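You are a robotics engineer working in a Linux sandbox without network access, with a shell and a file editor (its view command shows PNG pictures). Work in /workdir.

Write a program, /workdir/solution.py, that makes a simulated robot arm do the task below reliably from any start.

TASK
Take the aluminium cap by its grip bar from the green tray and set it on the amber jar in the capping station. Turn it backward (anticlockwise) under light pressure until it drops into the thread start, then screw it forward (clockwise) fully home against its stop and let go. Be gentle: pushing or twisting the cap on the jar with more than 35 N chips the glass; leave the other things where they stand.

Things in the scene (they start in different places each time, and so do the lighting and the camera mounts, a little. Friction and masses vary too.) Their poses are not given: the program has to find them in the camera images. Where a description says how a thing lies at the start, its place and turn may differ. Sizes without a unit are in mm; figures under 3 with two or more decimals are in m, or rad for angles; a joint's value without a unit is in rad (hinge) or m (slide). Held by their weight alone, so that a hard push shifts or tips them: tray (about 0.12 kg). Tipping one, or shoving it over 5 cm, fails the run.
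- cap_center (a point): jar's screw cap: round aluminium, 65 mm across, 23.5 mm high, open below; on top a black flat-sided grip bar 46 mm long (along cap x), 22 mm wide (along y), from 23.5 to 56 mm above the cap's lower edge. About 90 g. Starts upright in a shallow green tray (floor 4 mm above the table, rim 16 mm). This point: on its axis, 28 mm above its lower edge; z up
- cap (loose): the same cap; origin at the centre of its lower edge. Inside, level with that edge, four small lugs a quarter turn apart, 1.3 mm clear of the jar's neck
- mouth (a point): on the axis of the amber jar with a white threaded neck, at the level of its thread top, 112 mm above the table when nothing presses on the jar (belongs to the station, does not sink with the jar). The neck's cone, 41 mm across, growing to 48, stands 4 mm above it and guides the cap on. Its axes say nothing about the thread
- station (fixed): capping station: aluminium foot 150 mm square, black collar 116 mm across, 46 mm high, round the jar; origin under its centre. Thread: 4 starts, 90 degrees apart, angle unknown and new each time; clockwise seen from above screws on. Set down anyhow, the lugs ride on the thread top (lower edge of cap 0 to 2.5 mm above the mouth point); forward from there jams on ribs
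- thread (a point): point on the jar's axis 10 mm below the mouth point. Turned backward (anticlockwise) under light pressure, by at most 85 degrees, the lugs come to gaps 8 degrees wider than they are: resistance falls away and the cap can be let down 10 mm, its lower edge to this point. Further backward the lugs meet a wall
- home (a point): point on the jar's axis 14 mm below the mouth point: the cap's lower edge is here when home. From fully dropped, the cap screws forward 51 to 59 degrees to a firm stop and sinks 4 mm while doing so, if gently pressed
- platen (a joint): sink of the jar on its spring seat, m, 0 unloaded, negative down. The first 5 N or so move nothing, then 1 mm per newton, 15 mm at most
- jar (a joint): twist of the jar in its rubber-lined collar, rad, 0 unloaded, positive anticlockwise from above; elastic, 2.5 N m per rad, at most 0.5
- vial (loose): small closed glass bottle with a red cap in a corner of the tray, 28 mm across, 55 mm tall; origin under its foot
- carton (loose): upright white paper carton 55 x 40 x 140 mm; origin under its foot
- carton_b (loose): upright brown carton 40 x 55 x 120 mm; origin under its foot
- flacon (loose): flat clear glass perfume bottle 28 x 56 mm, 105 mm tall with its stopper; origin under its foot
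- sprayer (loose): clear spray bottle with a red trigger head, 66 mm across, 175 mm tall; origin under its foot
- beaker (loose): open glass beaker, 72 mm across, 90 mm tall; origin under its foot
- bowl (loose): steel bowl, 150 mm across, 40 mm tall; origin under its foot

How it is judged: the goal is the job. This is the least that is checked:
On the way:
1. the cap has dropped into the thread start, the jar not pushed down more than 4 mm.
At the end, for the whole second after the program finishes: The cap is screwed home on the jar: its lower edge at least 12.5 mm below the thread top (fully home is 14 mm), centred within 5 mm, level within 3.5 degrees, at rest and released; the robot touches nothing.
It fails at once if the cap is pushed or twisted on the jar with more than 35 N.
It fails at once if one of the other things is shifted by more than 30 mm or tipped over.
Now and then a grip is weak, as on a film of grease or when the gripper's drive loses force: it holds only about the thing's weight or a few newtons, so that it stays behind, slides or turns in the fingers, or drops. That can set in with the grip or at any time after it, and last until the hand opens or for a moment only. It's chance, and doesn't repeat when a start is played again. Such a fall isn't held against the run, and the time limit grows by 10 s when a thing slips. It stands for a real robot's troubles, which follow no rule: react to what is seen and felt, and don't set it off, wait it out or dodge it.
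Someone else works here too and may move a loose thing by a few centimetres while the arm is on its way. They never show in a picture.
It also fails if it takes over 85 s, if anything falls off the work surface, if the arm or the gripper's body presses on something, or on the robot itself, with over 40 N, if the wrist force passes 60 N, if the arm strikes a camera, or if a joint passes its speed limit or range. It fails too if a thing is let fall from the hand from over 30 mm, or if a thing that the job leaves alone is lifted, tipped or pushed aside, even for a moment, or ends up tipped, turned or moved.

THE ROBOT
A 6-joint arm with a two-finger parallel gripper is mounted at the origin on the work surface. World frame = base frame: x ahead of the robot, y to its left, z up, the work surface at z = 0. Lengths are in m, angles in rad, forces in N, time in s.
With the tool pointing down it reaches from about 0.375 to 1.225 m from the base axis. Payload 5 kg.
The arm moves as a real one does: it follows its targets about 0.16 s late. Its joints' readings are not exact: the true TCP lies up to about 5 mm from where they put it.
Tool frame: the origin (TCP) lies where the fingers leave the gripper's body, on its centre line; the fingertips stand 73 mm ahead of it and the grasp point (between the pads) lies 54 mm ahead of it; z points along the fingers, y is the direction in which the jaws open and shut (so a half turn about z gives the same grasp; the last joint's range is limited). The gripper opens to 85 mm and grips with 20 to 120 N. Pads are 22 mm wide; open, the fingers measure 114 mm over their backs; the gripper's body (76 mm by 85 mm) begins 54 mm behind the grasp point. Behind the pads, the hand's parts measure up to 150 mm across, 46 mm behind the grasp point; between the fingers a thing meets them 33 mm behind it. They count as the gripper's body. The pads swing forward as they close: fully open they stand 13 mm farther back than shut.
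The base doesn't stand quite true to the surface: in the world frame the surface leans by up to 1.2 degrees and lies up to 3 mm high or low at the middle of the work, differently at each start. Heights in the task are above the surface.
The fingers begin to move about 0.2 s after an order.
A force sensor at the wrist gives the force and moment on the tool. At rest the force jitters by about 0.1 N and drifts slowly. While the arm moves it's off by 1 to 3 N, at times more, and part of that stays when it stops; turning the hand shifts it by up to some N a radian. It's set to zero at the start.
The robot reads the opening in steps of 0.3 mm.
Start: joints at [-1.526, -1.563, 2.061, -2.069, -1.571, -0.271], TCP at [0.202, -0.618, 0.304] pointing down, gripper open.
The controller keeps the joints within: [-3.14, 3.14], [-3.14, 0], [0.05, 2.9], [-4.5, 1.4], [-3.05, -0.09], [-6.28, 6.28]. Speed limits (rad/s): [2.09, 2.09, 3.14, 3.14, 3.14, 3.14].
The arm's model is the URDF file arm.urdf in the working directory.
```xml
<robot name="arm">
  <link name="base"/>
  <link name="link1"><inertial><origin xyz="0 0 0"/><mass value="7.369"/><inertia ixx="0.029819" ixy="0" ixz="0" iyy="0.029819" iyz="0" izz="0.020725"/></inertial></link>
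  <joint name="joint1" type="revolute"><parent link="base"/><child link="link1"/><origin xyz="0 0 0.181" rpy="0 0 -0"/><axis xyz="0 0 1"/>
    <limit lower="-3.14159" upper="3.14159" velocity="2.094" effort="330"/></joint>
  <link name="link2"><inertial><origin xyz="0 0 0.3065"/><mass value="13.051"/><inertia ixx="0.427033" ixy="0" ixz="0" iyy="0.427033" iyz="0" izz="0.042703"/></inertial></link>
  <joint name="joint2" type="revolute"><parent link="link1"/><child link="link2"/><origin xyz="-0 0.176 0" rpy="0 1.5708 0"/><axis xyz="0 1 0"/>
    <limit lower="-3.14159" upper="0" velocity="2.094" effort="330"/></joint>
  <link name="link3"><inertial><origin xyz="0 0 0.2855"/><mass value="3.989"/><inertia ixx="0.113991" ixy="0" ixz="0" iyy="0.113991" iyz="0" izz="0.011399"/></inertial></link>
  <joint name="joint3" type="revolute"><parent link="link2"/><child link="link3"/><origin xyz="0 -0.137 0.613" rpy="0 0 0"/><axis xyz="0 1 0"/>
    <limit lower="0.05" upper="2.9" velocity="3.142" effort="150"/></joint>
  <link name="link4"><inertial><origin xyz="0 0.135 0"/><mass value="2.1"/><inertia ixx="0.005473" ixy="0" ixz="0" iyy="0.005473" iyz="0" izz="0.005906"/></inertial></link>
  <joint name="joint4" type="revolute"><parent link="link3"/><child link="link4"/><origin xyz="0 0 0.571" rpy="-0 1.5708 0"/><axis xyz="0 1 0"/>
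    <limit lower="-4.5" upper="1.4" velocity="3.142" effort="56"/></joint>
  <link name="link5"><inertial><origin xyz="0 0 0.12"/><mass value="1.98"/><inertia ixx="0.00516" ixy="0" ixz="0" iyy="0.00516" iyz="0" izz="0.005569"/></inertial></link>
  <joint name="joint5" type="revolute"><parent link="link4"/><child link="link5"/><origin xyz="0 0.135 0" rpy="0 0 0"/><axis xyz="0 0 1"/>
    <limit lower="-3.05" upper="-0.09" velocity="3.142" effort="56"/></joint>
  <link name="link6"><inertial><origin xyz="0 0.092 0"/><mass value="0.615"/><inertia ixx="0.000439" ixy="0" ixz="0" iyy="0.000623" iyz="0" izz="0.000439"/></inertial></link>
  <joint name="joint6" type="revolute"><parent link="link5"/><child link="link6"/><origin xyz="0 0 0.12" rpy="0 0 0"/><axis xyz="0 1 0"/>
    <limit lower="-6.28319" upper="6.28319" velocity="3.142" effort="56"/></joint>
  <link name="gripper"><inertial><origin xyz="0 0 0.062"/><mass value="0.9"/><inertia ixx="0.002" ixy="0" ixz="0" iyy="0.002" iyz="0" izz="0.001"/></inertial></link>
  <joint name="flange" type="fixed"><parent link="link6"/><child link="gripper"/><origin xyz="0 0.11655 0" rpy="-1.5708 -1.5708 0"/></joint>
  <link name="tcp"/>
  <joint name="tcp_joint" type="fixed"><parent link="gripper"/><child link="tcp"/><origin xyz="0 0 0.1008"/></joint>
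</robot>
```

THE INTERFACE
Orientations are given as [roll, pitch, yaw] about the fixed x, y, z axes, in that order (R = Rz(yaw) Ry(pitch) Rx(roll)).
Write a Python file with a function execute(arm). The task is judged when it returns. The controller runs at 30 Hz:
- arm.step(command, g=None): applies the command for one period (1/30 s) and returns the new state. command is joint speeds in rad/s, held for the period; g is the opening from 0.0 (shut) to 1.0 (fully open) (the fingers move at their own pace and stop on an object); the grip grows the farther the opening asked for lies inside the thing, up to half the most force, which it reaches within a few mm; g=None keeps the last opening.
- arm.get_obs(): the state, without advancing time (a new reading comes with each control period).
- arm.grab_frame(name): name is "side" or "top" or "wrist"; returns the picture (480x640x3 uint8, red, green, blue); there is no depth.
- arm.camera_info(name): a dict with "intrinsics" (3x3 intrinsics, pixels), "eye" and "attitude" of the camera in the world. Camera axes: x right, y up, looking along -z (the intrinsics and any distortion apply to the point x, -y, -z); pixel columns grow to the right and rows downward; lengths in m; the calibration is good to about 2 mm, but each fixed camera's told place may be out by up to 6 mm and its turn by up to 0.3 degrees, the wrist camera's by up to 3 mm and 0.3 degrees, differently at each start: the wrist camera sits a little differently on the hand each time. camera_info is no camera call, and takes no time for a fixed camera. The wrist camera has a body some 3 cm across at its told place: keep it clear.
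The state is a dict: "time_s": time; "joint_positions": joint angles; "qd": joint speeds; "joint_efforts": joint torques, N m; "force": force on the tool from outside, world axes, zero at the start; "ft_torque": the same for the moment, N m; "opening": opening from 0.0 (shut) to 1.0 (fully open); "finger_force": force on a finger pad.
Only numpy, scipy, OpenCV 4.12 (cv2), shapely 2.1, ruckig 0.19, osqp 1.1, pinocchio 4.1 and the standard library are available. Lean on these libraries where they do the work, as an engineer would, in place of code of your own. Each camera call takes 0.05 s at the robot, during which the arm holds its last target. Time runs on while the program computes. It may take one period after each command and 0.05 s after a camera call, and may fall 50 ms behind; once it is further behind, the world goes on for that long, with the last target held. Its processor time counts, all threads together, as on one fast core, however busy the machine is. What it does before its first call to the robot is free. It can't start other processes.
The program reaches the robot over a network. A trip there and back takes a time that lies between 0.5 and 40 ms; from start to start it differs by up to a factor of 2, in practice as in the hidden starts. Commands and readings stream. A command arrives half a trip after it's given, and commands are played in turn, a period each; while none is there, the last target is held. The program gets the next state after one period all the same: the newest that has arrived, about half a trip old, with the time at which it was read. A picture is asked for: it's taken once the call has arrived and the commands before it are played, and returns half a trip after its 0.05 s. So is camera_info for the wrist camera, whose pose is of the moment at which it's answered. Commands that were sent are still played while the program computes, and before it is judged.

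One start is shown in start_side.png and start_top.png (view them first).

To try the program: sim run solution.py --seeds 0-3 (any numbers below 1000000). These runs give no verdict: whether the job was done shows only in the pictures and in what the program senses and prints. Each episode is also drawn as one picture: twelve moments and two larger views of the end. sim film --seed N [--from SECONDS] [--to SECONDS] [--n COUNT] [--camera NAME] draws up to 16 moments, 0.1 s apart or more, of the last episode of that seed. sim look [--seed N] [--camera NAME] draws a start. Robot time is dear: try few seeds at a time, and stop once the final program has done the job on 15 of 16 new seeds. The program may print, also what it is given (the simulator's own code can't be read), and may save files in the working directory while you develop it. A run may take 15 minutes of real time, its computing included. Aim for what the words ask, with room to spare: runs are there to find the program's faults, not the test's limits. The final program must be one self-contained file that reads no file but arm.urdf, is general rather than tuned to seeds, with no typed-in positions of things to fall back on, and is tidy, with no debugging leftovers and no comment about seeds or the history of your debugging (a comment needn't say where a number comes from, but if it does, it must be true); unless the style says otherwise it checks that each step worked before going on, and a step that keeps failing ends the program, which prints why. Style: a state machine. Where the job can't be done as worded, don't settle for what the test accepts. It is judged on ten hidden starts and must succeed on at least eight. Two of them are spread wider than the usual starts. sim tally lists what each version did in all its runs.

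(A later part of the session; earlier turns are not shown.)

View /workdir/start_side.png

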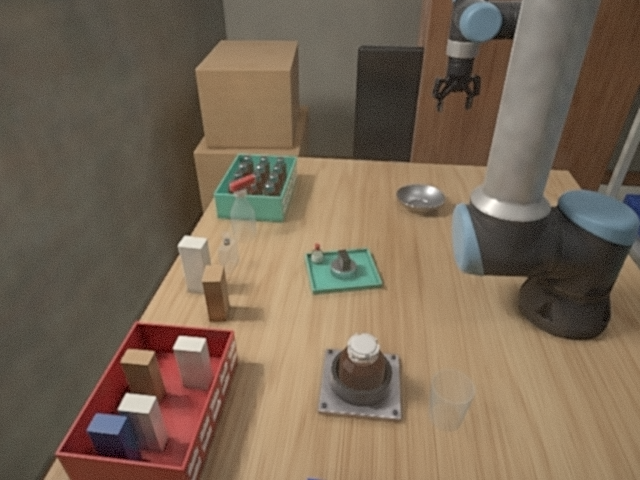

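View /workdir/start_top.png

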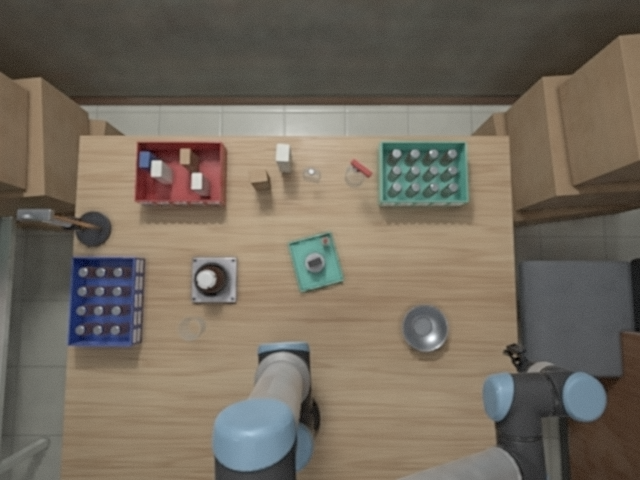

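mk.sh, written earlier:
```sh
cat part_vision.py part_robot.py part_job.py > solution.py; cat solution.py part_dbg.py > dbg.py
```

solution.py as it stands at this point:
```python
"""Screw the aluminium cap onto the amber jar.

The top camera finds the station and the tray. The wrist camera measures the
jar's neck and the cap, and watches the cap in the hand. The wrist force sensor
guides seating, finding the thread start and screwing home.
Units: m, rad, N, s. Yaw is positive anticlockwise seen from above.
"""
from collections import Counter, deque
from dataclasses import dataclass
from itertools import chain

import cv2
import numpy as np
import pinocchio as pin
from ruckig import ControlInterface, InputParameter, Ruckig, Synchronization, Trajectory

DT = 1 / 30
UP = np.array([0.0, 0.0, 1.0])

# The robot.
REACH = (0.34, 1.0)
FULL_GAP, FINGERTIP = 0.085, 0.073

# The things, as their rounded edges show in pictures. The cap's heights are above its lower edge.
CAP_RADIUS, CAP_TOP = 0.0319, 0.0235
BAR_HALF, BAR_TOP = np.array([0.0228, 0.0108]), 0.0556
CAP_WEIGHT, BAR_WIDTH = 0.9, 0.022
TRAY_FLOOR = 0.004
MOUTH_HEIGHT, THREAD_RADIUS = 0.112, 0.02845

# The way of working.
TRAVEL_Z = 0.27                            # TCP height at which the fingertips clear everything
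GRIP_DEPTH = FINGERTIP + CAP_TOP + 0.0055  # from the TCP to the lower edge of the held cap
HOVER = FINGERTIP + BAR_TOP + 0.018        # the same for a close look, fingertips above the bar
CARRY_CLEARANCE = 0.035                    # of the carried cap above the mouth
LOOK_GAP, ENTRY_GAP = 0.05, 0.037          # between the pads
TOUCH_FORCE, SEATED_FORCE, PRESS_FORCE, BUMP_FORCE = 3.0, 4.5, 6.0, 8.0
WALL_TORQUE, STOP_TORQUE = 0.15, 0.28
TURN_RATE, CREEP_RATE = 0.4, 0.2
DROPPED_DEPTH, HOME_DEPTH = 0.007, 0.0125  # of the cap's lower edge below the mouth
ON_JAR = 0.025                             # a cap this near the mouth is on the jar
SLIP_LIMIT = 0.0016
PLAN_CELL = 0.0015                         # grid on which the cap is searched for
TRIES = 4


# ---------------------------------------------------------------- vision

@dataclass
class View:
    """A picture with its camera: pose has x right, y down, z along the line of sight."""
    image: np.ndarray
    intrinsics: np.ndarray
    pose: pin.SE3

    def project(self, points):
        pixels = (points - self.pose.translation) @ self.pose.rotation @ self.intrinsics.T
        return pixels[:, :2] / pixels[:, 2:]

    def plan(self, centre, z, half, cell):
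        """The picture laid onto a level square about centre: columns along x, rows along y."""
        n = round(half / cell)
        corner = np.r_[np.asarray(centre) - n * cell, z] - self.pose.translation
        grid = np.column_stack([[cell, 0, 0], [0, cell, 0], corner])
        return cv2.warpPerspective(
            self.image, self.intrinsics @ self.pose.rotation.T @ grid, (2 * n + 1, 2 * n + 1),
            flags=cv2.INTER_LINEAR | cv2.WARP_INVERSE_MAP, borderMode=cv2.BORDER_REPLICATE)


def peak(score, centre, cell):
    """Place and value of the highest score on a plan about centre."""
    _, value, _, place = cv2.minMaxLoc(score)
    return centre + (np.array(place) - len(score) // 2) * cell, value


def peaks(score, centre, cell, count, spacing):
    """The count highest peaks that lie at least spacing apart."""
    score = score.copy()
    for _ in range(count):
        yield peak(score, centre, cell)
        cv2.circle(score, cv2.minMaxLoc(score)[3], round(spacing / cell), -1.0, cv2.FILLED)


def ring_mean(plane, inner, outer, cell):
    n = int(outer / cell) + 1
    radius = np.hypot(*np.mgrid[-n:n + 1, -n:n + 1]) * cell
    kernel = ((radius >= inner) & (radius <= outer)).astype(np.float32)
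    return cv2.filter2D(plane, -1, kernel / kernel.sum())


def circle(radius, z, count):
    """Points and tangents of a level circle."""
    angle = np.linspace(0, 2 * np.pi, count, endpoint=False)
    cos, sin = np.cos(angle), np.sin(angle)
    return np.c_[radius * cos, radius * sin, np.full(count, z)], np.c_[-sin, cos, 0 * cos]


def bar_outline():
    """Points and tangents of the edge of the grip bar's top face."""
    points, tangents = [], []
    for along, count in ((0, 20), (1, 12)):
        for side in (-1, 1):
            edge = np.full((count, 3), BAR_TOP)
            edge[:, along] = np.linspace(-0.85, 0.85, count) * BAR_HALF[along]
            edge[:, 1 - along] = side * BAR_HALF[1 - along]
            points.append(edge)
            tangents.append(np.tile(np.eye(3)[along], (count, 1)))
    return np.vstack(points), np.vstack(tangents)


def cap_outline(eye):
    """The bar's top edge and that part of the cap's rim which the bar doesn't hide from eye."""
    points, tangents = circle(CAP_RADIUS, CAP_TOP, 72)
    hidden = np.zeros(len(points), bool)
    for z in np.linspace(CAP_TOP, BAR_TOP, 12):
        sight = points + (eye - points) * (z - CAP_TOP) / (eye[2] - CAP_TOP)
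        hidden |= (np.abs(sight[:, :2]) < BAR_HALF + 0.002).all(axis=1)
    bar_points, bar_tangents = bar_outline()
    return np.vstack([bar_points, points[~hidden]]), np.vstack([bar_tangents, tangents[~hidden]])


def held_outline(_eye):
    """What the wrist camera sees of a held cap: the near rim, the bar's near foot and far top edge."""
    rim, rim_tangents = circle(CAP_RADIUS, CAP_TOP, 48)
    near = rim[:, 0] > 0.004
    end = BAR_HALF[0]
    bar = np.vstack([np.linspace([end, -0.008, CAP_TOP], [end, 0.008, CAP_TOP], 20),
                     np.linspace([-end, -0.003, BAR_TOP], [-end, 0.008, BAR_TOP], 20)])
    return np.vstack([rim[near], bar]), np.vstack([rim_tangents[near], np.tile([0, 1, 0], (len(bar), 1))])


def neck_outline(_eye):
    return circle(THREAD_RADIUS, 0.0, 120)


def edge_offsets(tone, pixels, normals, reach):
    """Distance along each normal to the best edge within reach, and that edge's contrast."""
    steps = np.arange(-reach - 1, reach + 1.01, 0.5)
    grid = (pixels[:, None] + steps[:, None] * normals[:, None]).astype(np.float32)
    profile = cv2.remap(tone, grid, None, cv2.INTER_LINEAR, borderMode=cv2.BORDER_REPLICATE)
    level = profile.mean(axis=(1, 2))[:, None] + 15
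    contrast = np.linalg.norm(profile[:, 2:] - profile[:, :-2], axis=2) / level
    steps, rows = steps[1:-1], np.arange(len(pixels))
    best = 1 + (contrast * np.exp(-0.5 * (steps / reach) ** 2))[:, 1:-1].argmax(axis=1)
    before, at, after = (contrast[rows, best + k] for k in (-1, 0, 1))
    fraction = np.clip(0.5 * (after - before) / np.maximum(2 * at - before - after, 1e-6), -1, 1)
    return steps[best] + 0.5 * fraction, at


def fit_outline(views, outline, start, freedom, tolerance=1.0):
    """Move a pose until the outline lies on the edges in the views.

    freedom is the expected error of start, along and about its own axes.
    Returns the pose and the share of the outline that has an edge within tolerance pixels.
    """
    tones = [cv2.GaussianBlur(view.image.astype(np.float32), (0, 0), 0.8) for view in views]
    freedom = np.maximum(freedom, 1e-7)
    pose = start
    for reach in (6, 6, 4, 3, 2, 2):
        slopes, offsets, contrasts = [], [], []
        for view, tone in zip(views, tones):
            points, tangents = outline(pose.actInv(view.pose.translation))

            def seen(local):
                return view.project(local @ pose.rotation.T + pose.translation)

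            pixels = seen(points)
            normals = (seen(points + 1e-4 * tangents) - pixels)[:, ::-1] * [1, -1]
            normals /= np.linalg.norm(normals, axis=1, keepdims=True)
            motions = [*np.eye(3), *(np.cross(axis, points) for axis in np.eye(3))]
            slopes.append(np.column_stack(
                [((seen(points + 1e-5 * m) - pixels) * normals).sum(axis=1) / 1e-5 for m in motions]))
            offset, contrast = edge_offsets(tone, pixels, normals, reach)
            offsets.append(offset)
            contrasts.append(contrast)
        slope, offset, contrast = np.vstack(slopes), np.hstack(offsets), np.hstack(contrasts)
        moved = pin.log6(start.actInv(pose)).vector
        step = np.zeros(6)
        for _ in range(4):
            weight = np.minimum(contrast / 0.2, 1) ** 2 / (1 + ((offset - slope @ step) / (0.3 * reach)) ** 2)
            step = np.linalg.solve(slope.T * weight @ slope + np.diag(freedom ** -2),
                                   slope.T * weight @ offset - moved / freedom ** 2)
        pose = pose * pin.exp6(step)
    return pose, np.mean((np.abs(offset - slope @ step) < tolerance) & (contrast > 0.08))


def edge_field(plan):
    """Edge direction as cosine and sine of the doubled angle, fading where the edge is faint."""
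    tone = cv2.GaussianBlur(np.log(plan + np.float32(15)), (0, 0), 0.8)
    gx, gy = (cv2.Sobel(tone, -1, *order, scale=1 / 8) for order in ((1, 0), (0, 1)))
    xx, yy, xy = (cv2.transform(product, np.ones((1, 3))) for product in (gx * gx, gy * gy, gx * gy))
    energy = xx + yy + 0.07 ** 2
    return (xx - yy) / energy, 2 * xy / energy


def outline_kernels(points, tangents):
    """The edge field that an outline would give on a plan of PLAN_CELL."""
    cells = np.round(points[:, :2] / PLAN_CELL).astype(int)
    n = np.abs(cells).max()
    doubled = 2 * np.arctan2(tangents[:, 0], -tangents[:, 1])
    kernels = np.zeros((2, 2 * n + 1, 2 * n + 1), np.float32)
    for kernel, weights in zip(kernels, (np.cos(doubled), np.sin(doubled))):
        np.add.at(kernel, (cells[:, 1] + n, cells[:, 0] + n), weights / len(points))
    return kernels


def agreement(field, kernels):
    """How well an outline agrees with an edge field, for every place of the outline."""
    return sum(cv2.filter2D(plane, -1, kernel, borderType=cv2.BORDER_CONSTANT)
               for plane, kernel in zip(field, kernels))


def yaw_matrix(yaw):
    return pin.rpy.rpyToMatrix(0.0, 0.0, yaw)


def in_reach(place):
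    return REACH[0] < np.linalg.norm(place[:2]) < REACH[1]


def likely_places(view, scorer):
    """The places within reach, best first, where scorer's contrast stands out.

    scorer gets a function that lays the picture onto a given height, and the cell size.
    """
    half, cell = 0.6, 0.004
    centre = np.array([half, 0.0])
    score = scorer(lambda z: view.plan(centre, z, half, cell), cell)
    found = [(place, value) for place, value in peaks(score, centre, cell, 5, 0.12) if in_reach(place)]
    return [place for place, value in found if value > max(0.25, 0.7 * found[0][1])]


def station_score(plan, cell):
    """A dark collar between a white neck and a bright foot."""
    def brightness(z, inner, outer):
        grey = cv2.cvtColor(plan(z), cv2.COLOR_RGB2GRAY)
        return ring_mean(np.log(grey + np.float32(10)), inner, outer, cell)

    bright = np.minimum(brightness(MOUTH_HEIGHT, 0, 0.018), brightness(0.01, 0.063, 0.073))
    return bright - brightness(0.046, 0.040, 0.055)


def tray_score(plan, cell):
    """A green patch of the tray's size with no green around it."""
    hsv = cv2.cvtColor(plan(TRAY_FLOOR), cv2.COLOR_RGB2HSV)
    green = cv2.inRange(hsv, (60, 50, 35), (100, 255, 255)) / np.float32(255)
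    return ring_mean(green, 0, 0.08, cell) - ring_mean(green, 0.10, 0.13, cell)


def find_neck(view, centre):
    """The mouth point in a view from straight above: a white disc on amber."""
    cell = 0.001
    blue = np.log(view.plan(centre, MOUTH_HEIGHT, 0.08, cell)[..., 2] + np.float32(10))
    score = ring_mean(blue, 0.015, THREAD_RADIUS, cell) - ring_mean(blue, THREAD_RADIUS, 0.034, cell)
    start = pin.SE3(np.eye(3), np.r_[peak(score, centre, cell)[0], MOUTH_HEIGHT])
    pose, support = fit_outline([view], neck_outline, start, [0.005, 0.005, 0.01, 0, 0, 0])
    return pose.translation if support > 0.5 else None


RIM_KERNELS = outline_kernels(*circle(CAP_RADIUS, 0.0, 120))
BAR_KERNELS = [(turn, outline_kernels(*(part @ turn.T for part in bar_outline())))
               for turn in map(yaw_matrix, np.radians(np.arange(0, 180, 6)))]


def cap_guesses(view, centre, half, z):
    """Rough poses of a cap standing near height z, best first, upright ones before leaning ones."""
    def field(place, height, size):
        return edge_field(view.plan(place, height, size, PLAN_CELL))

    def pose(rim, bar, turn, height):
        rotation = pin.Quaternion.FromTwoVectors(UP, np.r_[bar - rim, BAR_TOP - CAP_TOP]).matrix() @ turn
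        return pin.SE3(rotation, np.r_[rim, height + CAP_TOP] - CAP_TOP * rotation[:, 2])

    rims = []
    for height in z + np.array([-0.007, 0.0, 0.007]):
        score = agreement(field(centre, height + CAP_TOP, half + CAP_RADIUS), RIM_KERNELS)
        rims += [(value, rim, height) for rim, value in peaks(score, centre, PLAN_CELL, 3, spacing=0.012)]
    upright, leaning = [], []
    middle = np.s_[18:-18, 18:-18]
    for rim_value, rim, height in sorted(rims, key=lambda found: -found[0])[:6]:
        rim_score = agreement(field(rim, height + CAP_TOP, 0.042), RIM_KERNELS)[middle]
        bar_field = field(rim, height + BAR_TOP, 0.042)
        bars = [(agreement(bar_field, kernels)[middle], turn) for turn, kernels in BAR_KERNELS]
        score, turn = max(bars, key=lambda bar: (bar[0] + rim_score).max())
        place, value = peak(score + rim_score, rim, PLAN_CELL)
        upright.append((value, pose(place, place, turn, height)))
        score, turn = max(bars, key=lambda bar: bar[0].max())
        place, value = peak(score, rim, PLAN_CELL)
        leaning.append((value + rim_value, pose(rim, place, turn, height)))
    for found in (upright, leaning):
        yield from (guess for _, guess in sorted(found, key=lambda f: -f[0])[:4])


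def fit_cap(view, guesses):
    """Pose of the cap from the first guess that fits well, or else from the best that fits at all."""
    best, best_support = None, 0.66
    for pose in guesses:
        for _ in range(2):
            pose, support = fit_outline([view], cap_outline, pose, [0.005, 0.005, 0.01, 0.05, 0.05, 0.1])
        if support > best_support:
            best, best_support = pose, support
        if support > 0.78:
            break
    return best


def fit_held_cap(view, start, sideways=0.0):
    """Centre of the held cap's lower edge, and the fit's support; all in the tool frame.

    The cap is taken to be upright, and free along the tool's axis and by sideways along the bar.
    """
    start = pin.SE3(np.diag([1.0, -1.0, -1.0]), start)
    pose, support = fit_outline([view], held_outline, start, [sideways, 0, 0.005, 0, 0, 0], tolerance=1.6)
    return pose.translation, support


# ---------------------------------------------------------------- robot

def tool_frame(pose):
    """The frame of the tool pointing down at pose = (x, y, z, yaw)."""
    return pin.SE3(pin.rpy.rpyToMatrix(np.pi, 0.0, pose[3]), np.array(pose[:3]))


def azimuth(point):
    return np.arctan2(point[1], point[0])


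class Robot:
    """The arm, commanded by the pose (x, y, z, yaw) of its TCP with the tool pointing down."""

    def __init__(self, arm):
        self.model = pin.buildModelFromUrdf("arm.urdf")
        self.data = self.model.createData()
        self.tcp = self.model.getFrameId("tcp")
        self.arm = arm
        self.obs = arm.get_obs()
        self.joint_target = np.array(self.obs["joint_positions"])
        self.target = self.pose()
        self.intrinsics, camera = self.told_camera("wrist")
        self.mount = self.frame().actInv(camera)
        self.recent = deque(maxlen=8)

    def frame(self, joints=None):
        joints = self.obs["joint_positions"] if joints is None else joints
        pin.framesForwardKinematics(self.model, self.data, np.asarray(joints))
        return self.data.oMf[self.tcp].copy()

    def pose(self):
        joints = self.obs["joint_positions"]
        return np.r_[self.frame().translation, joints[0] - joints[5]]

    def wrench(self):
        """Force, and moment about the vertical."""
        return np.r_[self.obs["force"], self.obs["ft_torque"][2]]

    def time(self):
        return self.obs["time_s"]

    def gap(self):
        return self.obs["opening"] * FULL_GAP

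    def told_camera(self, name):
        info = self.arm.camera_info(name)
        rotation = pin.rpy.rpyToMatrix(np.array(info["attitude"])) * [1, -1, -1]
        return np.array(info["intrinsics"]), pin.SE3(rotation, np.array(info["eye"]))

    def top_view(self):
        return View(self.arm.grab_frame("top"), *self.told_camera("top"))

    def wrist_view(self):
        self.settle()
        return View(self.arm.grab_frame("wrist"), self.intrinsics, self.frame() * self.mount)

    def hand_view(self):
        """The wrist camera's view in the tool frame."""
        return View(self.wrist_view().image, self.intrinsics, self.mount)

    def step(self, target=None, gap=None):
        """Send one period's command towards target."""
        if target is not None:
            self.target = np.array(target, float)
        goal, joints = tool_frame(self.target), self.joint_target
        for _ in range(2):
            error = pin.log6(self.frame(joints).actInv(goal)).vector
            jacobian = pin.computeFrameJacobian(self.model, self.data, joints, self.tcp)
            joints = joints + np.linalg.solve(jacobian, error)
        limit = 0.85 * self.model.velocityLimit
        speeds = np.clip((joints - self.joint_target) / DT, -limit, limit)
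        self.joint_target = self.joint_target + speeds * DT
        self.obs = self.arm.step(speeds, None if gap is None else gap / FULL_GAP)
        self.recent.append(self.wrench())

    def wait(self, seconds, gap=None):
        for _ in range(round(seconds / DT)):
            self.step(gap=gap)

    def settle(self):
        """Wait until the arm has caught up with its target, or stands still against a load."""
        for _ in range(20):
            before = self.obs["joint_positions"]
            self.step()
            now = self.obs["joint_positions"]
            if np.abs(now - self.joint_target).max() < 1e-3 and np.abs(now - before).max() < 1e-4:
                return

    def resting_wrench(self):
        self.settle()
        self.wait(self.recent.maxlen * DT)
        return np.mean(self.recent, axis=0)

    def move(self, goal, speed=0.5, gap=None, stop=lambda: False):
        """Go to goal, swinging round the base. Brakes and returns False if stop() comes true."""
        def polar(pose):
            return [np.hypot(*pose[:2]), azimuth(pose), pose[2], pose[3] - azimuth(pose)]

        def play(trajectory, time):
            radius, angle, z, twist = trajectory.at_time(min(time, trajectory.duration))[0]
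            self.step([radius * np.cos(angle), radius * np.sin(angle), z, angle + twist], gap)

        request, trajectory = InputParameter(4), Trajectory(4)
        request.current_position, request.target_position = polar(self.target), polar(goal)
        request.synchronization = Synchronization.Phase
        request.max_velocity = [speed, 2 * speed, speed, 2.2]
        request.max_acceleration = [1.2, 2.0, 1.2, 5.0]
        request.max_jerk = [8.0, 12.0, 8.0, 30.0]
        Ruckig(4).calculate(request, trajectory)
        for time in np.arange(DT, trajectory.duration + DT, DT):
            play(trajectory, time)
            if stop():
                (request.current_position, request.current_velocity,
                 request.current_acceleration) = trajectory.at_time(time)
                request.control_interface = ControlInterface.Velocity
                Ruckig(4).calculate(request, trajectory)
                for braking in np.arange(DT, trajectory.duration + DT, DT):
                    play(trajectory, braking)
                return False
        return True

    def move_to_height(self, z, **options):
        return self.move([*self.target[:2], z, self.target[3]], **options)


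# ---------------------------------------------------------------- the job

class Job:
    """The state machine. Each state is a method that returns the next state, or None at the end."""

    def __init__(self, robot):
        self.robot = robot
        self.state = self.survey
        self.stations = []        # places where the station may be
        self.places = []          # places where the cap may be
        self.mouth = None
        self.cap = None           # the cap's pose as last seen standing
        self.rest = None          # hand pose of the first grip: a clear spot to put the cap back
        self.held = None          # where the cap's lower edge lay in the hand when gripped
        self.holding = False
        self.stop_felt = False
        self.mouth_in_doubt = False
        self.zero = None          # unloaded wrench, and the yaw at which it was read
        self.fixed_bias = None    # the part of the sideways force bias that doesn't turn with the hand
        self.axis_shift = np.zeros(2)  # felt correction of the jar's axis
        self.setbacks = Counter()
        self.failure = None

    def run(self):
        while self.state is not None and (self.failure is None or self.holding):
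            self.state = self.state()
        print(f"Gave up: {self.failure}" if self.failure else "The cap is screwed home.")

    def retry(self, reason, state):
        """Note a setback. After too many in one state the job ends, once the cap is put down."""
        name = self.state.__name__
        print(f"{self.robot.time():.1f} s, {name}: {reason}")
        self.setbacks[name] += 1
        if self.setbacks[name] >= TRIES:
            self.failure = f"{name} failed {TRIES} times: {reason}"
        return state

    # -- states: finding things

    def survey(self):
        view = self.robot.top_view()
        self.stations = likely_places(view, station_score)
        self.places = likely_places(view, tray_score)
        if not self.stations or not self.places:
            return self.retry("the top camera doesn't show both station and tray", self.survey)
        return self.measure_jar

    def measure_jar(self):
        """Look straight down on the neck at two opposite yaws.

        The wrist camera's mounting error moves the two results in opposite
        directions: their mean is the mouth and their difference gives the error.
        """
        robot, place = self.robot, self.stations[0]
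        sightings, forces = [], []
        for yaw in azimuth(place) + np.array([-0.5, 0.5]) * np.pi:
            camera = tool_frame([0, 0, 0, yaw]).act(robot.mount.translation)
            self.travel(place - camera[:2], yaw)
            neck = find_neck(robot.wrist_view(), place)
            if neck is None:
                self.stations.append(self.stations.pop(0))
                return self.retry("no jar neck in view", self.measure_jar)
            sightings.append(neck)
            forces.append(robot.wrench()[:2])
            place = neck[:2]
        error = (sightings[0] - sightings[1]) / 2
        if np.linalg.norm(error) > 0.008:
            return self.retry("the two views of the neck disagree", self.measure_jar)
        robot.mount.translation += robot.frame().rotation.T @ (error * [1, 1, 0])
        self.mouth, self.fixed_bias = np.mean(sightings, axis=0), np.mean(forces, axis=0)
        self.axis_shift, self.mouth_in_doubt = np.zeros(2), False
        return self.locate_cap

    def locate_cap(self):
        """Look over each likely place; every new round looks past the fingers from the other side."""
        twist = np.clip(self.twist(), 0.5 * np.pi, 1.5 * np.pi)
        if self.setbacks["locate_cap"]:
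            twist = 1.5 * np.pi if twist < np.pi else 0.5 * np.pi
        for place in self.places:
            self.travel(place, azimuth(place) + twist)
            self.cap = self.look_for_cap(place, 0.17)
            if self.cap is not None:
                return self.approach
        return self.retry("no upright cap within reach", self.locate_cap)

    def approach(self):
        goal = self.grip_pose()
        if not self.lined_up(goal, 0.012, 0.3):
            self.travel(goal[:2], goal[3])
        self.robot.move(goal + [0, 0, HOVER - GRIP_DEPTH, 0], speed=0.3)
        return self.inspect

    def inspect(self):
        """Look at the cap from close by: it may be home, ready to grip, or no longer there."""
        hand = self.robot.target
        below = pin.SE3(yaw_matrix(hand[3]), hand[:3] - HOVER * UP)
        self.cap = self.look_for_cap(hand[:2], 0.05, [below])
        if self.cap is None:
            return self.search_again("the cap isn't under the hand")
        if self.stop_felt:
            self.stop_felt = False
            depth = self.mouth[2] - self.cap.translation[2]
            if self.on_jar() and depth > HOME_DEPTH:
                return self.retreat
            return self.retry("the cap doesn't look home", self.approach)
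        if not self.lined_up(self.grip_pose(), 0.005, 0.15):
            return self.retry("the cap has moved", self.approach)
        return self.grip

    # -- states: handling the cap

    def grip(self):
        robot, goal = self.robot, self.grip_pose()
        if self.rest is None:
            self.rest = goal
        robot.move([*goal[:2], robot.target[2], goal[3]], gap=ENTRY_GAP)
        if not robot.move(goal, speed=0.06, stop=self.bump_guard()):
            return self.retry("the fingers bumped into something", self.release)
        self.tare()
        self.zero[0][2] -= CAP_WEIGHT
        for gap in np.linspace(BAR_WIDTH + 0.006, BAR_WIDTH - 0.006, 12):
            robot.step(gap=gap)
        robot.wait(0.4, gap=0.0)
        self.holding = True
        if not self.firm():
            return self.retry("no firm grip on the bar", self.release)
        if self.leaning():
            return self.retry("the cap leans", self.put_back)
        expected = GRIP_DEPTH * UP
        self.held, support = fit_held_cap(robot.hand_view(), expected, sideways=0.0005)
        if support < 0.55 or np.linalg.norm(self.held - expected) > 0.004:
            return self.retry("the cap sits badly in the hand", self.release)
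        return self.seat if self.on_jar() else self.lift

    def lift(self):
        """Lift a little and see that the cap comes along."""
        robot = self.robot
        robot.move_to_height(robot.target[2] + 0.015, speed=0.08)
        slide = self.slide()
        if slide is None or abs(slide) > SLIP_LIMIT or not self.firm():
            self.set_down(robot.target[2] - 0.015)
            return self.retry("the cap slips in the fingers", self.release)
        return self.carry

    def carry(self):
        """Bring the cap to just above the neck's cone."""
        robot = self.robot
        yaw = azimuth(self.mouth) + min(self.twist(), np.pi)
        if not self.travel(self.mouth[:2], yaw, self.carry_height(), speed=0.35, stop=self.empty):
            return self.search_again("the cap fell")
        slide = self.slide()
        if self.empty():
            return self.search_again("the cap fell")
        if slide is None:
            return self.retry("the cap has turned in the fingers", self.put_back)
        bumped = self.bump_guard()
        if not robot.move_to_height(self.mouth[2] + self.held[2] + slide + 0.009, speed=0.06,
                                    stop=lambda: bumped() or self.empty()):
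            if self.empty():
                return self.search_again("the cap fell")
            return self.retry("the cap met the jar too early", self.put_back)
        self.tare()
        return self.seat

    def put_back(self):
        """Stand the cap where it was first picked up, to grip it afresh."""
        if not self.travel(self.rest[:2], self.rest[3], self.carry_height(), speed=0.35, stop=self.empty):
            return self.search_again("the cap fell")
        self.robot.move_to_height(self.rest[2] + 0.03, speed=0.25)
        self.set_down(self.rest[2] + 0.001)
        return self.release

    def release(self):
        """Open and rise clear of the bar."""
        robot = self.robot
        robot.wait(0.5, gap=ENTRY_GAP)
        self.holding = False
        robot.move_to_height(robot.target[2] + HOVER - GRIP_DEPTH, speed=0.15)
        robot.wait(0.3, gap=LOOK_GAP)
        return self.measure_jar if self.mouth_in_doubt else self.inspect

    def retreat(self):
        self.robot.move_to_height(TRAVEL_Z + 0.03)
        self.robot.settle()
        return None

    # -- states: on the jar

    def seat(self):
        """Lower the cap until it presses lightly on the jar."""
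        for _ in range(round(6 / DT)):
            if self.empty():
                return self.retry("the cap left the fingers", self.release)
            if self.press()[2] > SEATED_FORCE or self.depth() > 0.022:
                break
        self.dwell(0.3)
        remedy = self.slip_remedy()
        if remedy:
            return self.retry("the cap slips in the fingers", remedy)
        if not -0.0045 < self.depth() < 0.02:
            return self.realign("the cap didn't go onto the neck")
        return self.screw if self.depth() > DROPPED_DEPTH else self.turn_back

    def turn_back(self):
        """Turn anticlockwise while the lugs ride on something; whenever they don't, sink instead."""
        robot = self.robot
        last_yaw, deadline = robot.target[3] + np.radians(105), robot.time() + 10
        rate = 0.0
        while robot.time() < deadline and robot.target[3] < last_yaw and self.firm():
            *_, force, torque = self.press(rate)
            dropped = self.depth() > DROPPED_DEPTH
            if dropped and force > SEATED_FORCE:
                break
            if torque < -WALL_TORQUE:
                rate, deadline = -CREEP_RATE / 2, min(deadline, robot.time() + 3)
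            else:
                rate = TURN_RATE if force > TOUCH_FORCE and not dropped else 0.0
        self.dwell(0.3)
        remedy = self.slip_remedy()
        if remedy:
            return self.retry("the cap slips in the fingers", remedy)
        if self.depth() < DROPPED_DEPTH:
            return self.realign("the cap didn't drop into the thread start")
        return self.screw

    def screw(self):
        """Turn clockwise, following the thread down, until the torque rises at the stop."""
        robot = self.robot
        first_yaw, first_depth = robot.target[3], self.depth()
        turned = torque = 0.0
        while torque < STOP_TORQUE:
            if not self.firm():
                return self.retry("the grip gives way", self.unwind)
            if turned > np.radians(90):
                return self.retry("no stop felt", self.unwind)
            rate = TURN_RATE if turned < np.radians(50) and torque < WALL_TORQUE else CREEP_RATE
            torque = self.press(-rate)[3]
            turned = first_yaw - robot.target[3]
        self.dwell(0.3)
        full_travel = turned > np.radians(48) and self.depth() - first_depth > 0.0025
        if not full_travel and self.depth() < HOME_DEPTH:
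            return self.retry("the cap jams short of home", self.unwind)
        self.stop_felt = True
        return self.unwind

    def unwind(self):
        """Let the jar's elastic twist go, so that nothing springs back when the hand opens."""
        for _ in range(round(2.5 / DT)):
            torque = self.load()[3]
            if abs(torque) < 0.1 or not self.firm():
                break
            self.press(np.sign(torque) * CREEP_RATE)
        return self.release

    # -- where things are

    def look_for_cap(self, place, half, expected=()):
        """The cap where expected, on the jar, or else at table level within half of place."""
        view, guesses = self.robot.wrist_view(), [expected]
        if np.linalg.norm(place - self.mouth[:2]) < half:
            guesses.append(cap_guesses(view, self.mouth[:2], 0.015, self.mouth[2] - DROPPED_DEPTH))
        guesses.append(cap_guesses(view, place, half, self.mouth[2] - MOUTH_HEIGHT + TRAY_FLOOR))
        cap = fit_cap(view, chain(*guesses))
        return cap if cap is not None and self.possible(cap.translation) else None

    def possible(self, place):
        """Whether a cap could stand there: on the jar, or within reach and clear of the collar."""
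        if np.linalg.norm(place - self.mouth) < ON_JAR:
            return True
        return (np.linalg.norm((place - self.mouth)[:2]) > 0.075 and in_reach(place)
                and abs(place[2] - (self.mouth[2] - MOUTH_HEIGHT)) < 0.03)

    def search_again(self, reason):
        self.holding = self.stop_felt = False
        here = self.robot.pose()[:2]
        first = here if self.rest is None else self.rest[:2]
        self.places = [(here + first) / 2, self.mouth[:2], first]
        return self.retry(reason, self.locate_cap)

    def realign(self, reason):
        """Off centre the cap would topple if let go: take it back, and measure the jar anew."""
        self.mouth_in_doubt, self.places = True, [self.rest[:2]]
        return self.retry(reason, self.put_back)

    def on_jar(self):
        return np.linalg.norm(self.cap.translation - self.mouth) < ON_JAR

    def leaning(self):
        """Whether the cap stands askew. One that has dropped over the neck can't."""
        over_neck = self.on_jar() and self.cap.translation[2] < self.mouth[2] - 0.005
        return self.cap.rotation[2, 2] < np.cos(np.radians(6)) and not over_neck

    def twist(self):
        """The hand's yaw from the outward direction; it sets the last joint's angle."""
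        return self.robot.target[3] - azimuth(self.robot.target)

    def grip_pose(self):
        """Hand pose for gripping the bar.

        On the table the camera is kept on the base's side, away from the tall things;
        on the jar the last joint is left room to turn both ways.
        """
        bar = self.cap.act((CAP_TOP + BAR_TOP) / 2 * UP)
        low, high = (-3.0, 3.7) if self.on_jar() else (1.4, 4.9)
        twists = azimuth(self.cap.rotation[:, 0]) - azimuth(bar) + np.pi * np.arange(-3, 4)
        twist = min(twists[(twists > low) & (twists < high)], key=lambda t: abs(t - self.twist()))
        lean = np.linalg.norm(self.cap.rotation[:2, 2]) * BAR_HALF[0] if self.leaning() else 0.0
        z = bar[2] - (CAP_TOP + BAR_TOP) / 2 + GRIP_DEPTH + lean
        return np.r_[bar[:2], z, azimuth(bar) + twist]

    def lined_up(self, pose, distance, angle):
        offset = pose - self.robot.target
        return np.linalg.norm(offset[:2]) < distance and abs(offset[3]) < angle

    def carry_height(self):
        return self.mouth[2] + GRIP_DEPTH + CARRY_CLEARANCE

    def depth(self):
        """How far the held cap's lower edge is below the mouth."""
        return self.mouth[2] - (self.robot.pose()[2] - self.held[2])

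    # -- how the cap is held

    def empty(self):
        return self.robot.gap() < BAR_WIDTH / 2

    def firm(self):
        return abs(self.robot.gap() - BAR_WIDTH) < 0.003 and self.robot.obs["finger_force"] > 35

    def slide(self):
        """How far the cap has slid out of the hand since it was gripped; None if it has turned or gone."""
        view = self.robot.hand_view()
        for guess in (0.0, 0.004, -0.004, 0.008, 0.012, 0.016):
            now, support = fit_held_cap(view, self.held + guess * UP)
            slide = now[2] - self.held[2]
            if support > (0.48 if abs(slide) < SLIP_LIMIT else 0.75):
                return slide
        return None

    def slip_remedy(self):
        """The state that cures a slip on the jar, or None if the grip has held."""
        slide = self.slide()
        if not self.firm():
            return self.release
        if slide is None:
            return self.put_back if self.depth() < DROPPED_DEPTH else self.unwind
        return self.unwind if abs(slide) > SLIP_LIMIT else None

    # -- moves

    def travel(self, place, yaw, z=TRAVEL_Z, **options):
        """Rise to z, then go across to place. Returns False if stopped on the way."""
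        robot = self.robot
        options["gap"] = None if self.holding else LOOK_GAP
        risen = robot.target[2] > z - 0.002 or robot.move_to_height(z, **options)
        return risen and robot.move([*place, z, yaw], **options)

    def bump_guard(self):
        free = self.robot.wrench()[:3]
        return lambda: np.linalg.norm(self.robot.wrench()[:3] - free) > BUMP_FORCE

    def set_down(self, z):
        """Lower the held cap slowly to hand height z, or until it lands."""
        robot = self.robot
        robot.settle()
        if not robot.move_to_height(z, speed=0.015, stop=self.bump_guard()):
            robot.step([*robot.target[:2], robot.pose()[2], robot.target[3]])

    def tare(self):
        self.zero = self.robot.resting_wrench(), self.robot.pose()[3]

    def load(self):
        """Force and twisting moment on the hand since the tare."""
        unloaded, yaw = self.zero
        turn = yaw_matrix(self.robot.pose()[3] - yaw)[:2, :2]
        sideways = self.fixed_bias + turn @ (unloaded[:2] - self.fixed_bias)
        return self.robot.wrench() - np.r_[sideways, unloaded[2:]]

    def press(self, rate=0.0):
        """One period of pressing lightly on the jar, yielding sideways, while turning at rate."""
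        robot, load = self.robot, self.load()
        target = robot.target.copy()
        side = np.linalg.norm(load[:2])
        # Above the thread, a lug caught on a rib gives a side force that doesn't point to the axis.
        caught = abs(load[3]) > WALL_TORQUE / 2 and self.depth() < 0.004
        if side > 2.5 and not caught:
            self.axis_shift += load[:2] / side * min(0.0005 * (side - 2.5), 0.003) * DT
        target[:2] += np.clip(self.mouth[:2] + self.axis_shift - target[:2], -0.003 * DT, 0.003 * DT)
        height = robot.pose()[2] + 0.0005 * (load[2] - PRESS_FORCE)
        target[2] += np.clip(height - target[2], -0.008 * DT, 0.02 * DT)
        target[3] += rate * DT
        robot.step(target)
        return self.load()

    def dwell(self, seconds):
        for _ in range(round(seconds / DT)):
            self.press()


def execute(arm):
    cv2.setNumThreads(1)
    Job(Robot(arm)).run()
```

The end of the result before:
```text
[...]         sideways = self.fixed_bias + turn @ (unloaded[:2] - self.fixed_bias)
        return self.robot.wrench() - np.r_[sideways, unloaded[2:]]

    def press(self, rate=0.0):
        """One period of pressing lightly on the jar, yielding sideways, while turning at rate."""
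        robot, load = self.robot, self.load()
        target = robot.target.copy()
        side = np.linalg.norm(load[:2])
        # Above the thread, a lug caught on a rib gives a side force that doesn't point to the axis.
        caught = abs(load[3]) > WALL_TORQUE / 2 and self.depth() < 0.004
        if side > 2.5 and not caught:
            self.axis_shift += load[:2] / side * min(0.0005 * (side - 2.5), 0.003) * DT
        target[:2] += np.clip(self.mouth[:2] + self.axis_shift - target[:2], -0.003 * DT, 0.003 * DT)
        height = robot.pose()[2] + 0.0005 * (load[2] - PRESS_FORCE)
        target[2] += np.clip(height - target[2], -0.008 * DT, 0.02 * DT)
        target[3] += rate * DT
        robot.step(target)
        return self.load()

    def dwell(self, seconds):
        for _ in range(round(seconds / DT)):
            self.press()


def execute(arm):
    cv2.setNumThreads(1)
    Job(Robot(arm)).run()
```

```bash
cd /workdir; python - <<'E'
s=open('part_vision.py').read()
a=s.index('def fit_outline');b=s.index('def edge_field')
s=s[:a]+'''def fit_outline(view, outline, start, freedom, tolerance=1.0):
    """Move a pose until the outline lies on the edges in the view.

    freedom is the expected error of start, along and about its own axes. Returns the
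    pose and its support: the share of the outline with an edge within tolerance pixels.
    """
    def seen(local):
        return view.project(local @ pose.rotation.T + pose.translation)

    tone = cv2.GaussianBlur(view.image.astype(np.float32), (0, 0), 0.8)
    freedom = np.maximum(freedom, 1e-7)
    pose = start
    for reach in (6, 6, 4, 3, 2, 2):
        points, tangents = outline(pose.actInv(view.pose.translation))
        pixels = seen(points)
        normals = (seen(points + 1e-4 * tangents) - pixels)[:, ::-1] * [1, -1]
        normals /= np.linalg.norm(normals, axis=1, keepdims=True)
        motions = [*np.eye(3), *(np.cross(axis, points) for axis in np.eye(3))]
        slope = np.column_stack(
            [((seen(points + 1e-5 * motion) - pixels) * normals).sum(axis=1) / 1e-5 for motion in motions])
        offset, contrast = edge_offsets(tone, pixels, normals, reach)
        moved = pin.log6(start.actInv(pose)).vector
        step = np.zeros(6)
        for _ in range(4):
            misfit = (offset - slope @ step) / (0.3 * reach)
            weight = np.minimum(contrast / 0.2, 1) ** 2 / (1 + misfit ** 2)
            step = np.linalg.solve(slope.T * weight @ slope + np.diag(freedom ** -2),
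                                   slope.T * weight @ offset - moved / freedom ** 2)
        pose = pose * pin.exp6(step)
    return pose, np.mean((np.abs(offset - slope @ step) < tolerance) & (contrast > 0.08))


'''+s[b:]
s=s.replace("fit_outline([view],","fit_outline(view,").replace("middle = np.s_[18:-18, 18:-18]","middle = np.s_[18:-18, 18:-18]  # the cells within 15 mm of the rim's centre")
open('part_vision.py','w').write(s)
s=open('part_robot.py').read()
s=s.replace("Wait until the arm has caught up with its target, or stands still against a load.","Wait a short while for the arm to come to rest at its target.")
open('part_robot.py','w').write(s)
E
sh mk.sh; sim run solution.py --seeds 100-107 | tee f1.txt | grep -v printed
```

```text
seed 100: ran (30.8 s, 0.74 s of it while the program computed)
  peaks (forces smoothed over 0.04 s; joint_speed as a share of its limit): {'wrist_N': 5.77, 'joint_speed': 0.7}
    The cap is screwed home.
seed 101: ran (35.28 s, 0.17 s of it while the program computed)
  peaks (forces smoothed over 0.04 s; joint_speed as a share of its limit): {'wrist_N': 5.62, 'joint_speed': 0.71}
    11.9 s, grip: no firm grip on the bar
    The cap is screwed home.
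seed 102: ran (30.13 s, 0.16 s of it while the program computed)
  peaks (forces smoothed over 0.04 s; joint_speed as a share of its limit): {'wrist_N': 9.59, 'joint_speed': 0.7}
    The cap is screwed home.
seed 103: ran (28.69 s, 0.33 s of it while the program computed)
  peaks (forces smoothed over 0.04 s; joint_speed as a share of its limit): {'wrist_N': 6.52, 'joint_speed': 0.7}
    The cap is screwed home.
seed 104: ran (31.51 s, 0.97 s of it while the program computed)
  peaks (forces smoothed over 0.04 s; joint_speed as a share of its limit): {'wrist_N': 5.57, 'joint_speed': 0.7}
    The cap is screwed home.
seed 105: ran (30.27 s, 0.16 s of it while the program computed)
  peaks (forces smoothed over 0.04 s; joint_speed as a share of its limit): {'wrist_N': 5.76, 'joint_speed': 0.7}
    The cap is screwed home.
seed 106: ran (31.92 s, 0.18 s of it while the program computed)
  peaks (forces smoothed over 0.04 s; joint_speed as a share of its limit): {'wrist_N': 5.4, 'joint_speed': 0.7}
    The cap is screwed home.
seed 107: ran (33.74 s, 0.24 s of it while the program computed)
  peaks (forces smoothed over 0.04 s; joint_speed as a share of its limit): {'wrist_N': 5.85, 'joint_speed': 0.7}
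    The cap is screwed home.
seed 100 drawn, picture: /workdir/pics/film_41_100.png
seed 101 drawn, picture: /workdir/pics/film_41_101.png
seed 102 drawn, picture: /workdir/pics/film_41_102.png
seed 103 drawn, picture: /workdir/pics/film_41_103.png
seed 104 drawn, picture: /workdir/pics/film_41_104.png
seed 105 drawn, picture: /workdir/pics/film_41_105.png
seed 106 drawn, picture: /workdir/pics/film_41_106.png
seed 107 drawn, picture: /workdir/pics/film_41_107.png
8 run
```

```bash
cd /workdir; sim run solution.py --seeds 108-115 | tee f2.txt | grep -v -e printed -e drawn; python - <<'E'
import cv2,glob,numpy as np
T=[]
for s in range(100,116):
    im=cv2.imread(sorted(glob.glob(f'pics/film_*_{s}.png'))[-1])
    t=np.vstack([np.hstack([im[:225,:300][40:200,30:270],im[450:675,900:][40:200,30:270]]),np.hstack([cv2.resize(im[720:1020,150:450],(240,240)),cv2.resize(im[780:1050,680:1040],(240,240))])])
    cv2.putText(t,str(s),(4,18),0,.6,(0,255,255),2);T.append(t)
cv2.imwrite('m.png',np.vstack([np.hstack(T[i:i+4]) for i in range(0,16,4)]))
E
```

View /workdir/m.png

```text
seed 108: ran (32.99 s, 0.12 s of it while the program computed)
  peaks (forces smoothed over 0.04 s; joint_speed as a share of its limit): {'wrist_N': 5.06, 'joint_speed': 0.7}
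    The cap is screwed home.
seed 109: ran (32.59 s, 0.12 s of it while the program computed)
  peaks (forces smoothed over 0.04 s; joint_speed as a share of its limit): {'wrist_N': 6.87, 'joint_speed': 0.7}
    The cap is screwed home.
seed 110: ran (32.2 s, 0.13 s of it while the program computed)
  peaks (forces smoothed over 0.04 s; joint_speed as a share of its limit): {'wrist_N': 5.01, 'joint_speed': 0.7}
    The cap is screwed home.
seed 111: ran (33.16 s, 0.12 s of it while the program computed)
  peaks (forces smoothed over 0.04 s; joint_speed as a share of its limit): {'wrist_N': 5.26, 'joint_speed': 0.7}
    The cap is screwed home.
seed 112: ran (30.42 s, 0.14 s of it while the program computed)
  peaks (forces smoothed over 0.04 s; joint_speed as a share of its limit): {'wrist_N': 8.31, 'joint_speed': 0.7}
    The cap is screwed home.
seed 113: ran (33.9 s, 0.7 s of it while the program computed)
  peaks (forces smoothed over 0.04 s; joint_speed as a share of its limit): {'wrist_N': 5.46, 'joint_speed': 0.7}
    12.4 s, grip: no firm grip on the bar
    The cap is screwed home.
seed 114: ran (32.78 s, 0.38 s of it while the program computed)
  peaks (forces smoothed over 0.04 s; joint_speed as a share of its limit): {'wrist_N': 7.37, 'joint_speed': 0.7}
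    The cap is screwed home.
seed 115: ran (31.32 s, 0.14 s of it while the program computed)
  peaks (forces smoothed over 0.04 s; joint_speed as a share of its limit): {'wrist_N': 5.13, 'joint_speed': 0.7}
    The cap is screwed home.
8 run
```

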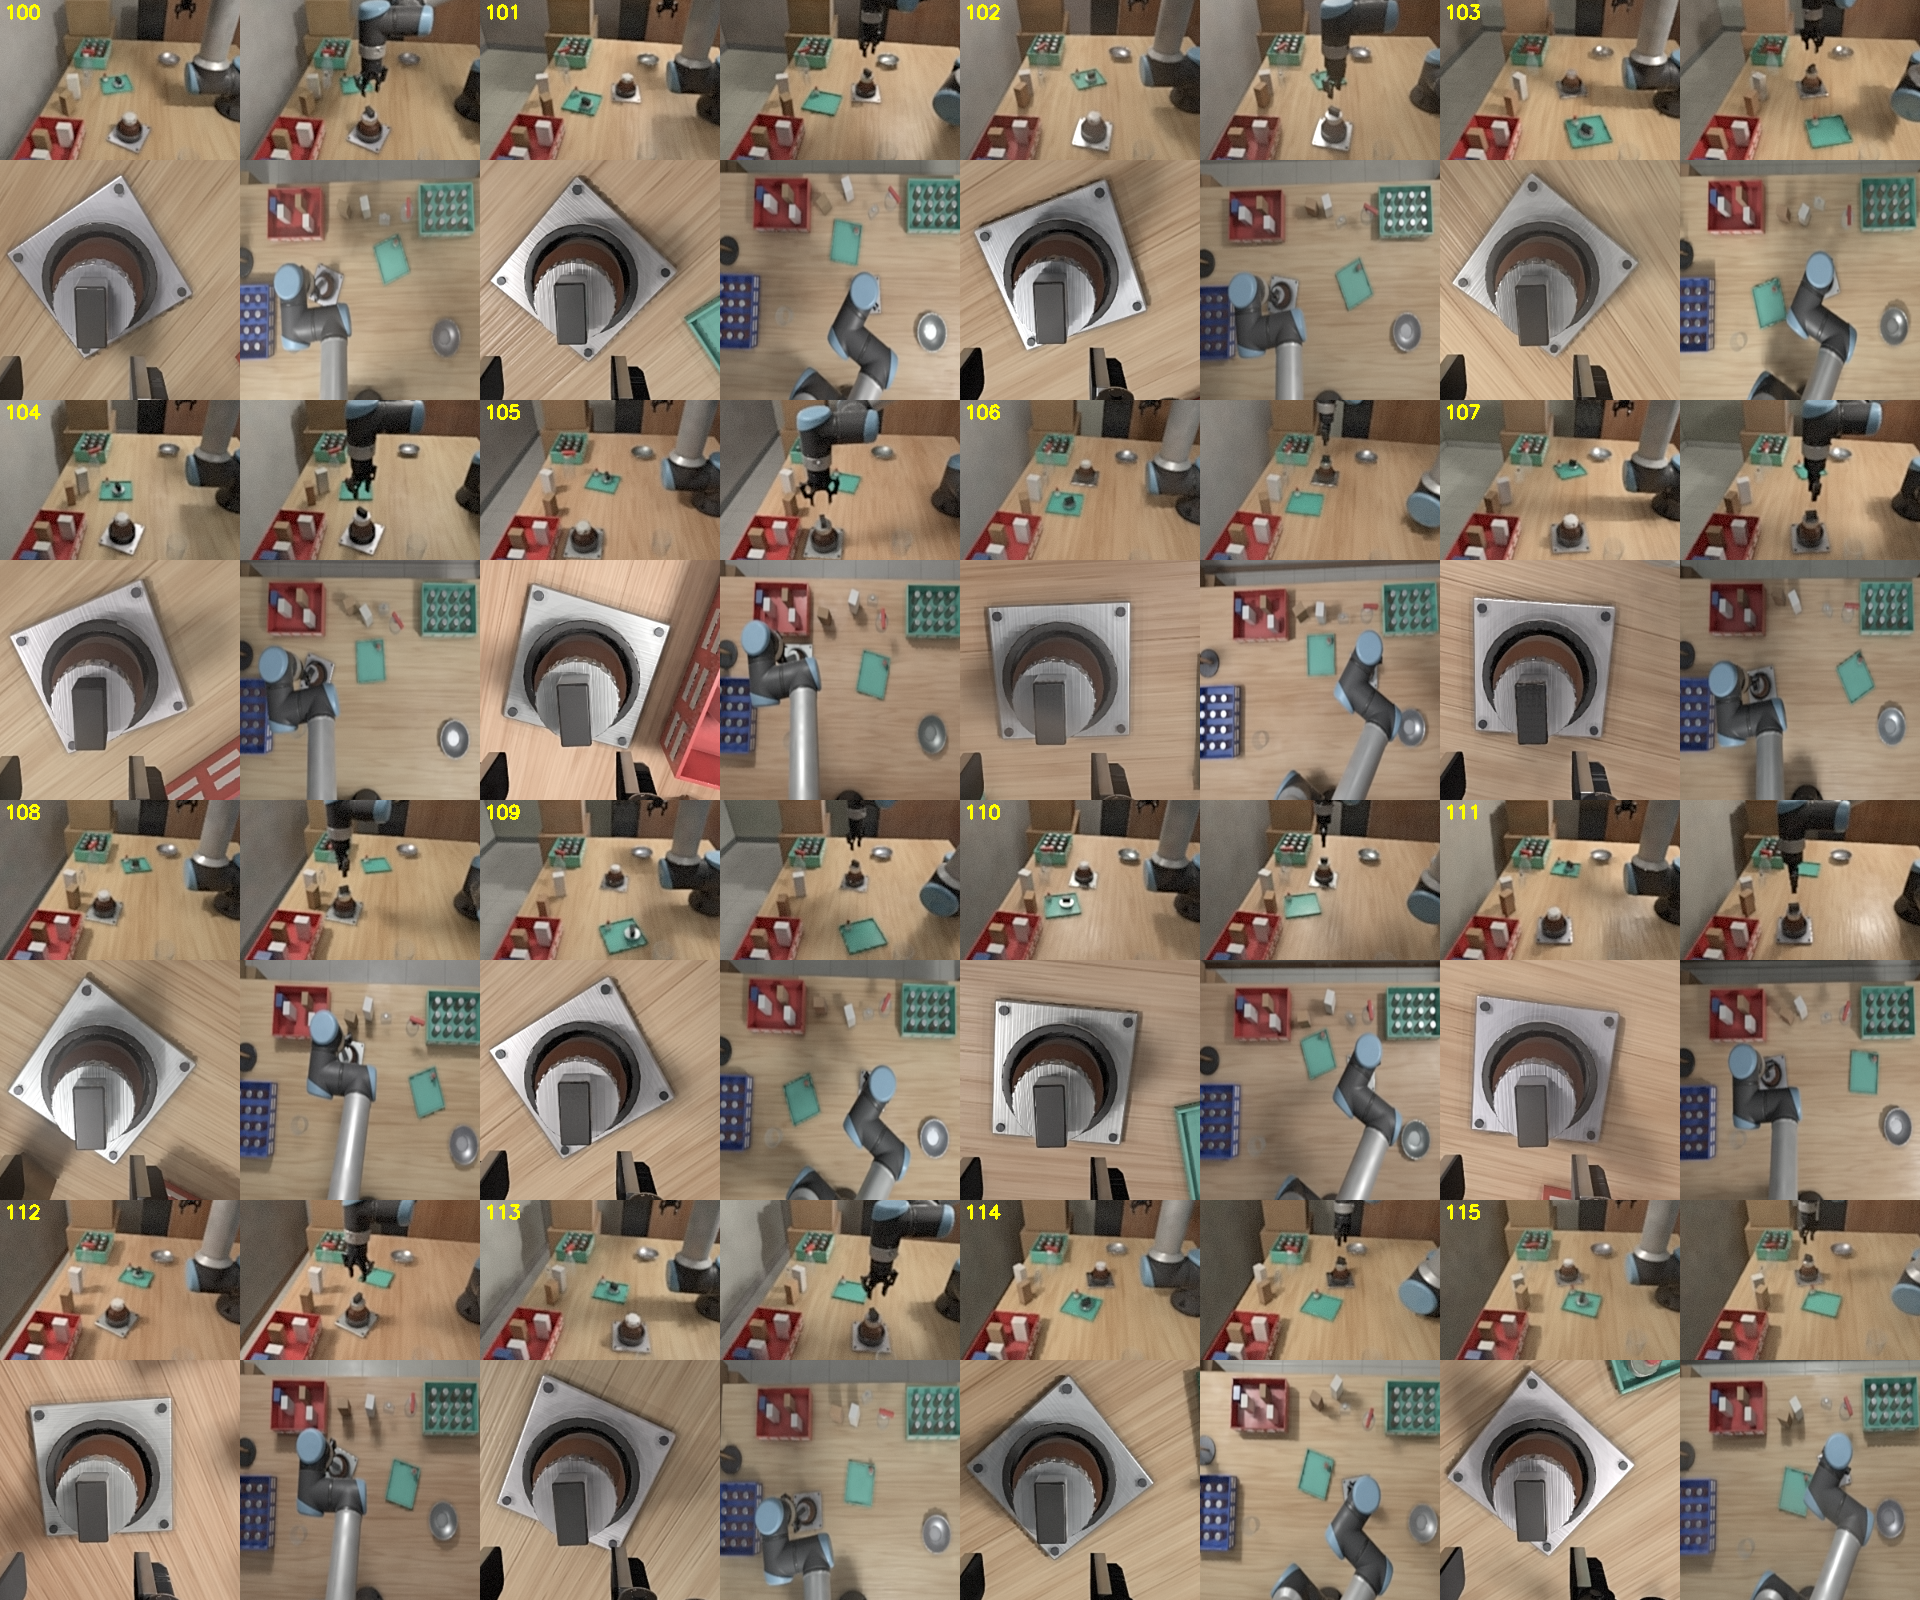

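```bash
cd /workdir; sim tally | tail -30; mkdir -p /tmp/scratch; mv a0.py base.py p[012].py probe.py part_*.py t[0-9].py dbg.py inj.py plot.py show.py mk.sh m.png m2.png o?.txt f?.txt d /tmp/scratch/; rm -rf __pycache__; ls
```

```text
versions 1-2: 4 runs
version 3, p2.py: 3 runs, on seeds 1-3; peak wrist force 14 N, highest fall 32 mm, largest shift of a thing to be left alone 0 mm
version 4, dbg.py: 3 runs, on seeds 1-3; peak wrist force 12 N, highest fall 0 mm, largest shift of a thing to be left alone 0 mm
version 5, dbg.py: 8 runs, on seeds 10-17; peak wrist force 9 N, highest fall 0 mm, largest shift of a thing to be left alone 0 mm
version 6, inj.py: 1 runs, on seeds 20; peak wrist force 7 N, highest fall 107 mm, largest shift of a thing to be left alone 2 mm
version 7, inj.py: 1 runs, on seeds 21; peak wrist force 5 N, highest fall 110 mm, largest shift of a thing to be left alone 0 mm
version 8, inj.py: 1 runs, on seeds 22; peak wrist force 5 N, highest fall 108 mm, largest shift of a thing to be left alone 0 mm
version 9, inj.py: 1 runs, on seeds 23; peak wrist force 7 N, highest fall 19 mm, largest shift of a thing to be left alone 0 mm
version 10, dbg.py: 8 runs, on seeds 30-37; peak wrist force 10 N, highest fall 0 mm, largest shift of a thing to be left alone 0 mm
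version 11, inj.py: 1 runs, on seeds 38; peak wrist force 8 N, highest fall 15 mm, largest shift of a thing to be left alone 0 mm
version 12, inj.py: 1 runs, on seeds 38; peak wrist force 7 N, highest fall 0 mm, largest shift of a thing to be left alone 0 mm
version 13, inj.py: 1 runs, on seeds 39; peak wrist force 6 N, highest fall 0 mm, largest shift of a thing to be left alone 0 mm
version 14, solution.py as it stands: 16 runs, on seeds 100-115; peak wrist force 10 N, highest fall 0 mm, largest shift of a thing to be left alone 0 mm
arm.urdf
pics
solution.py
start_side.png
start_top.png
```

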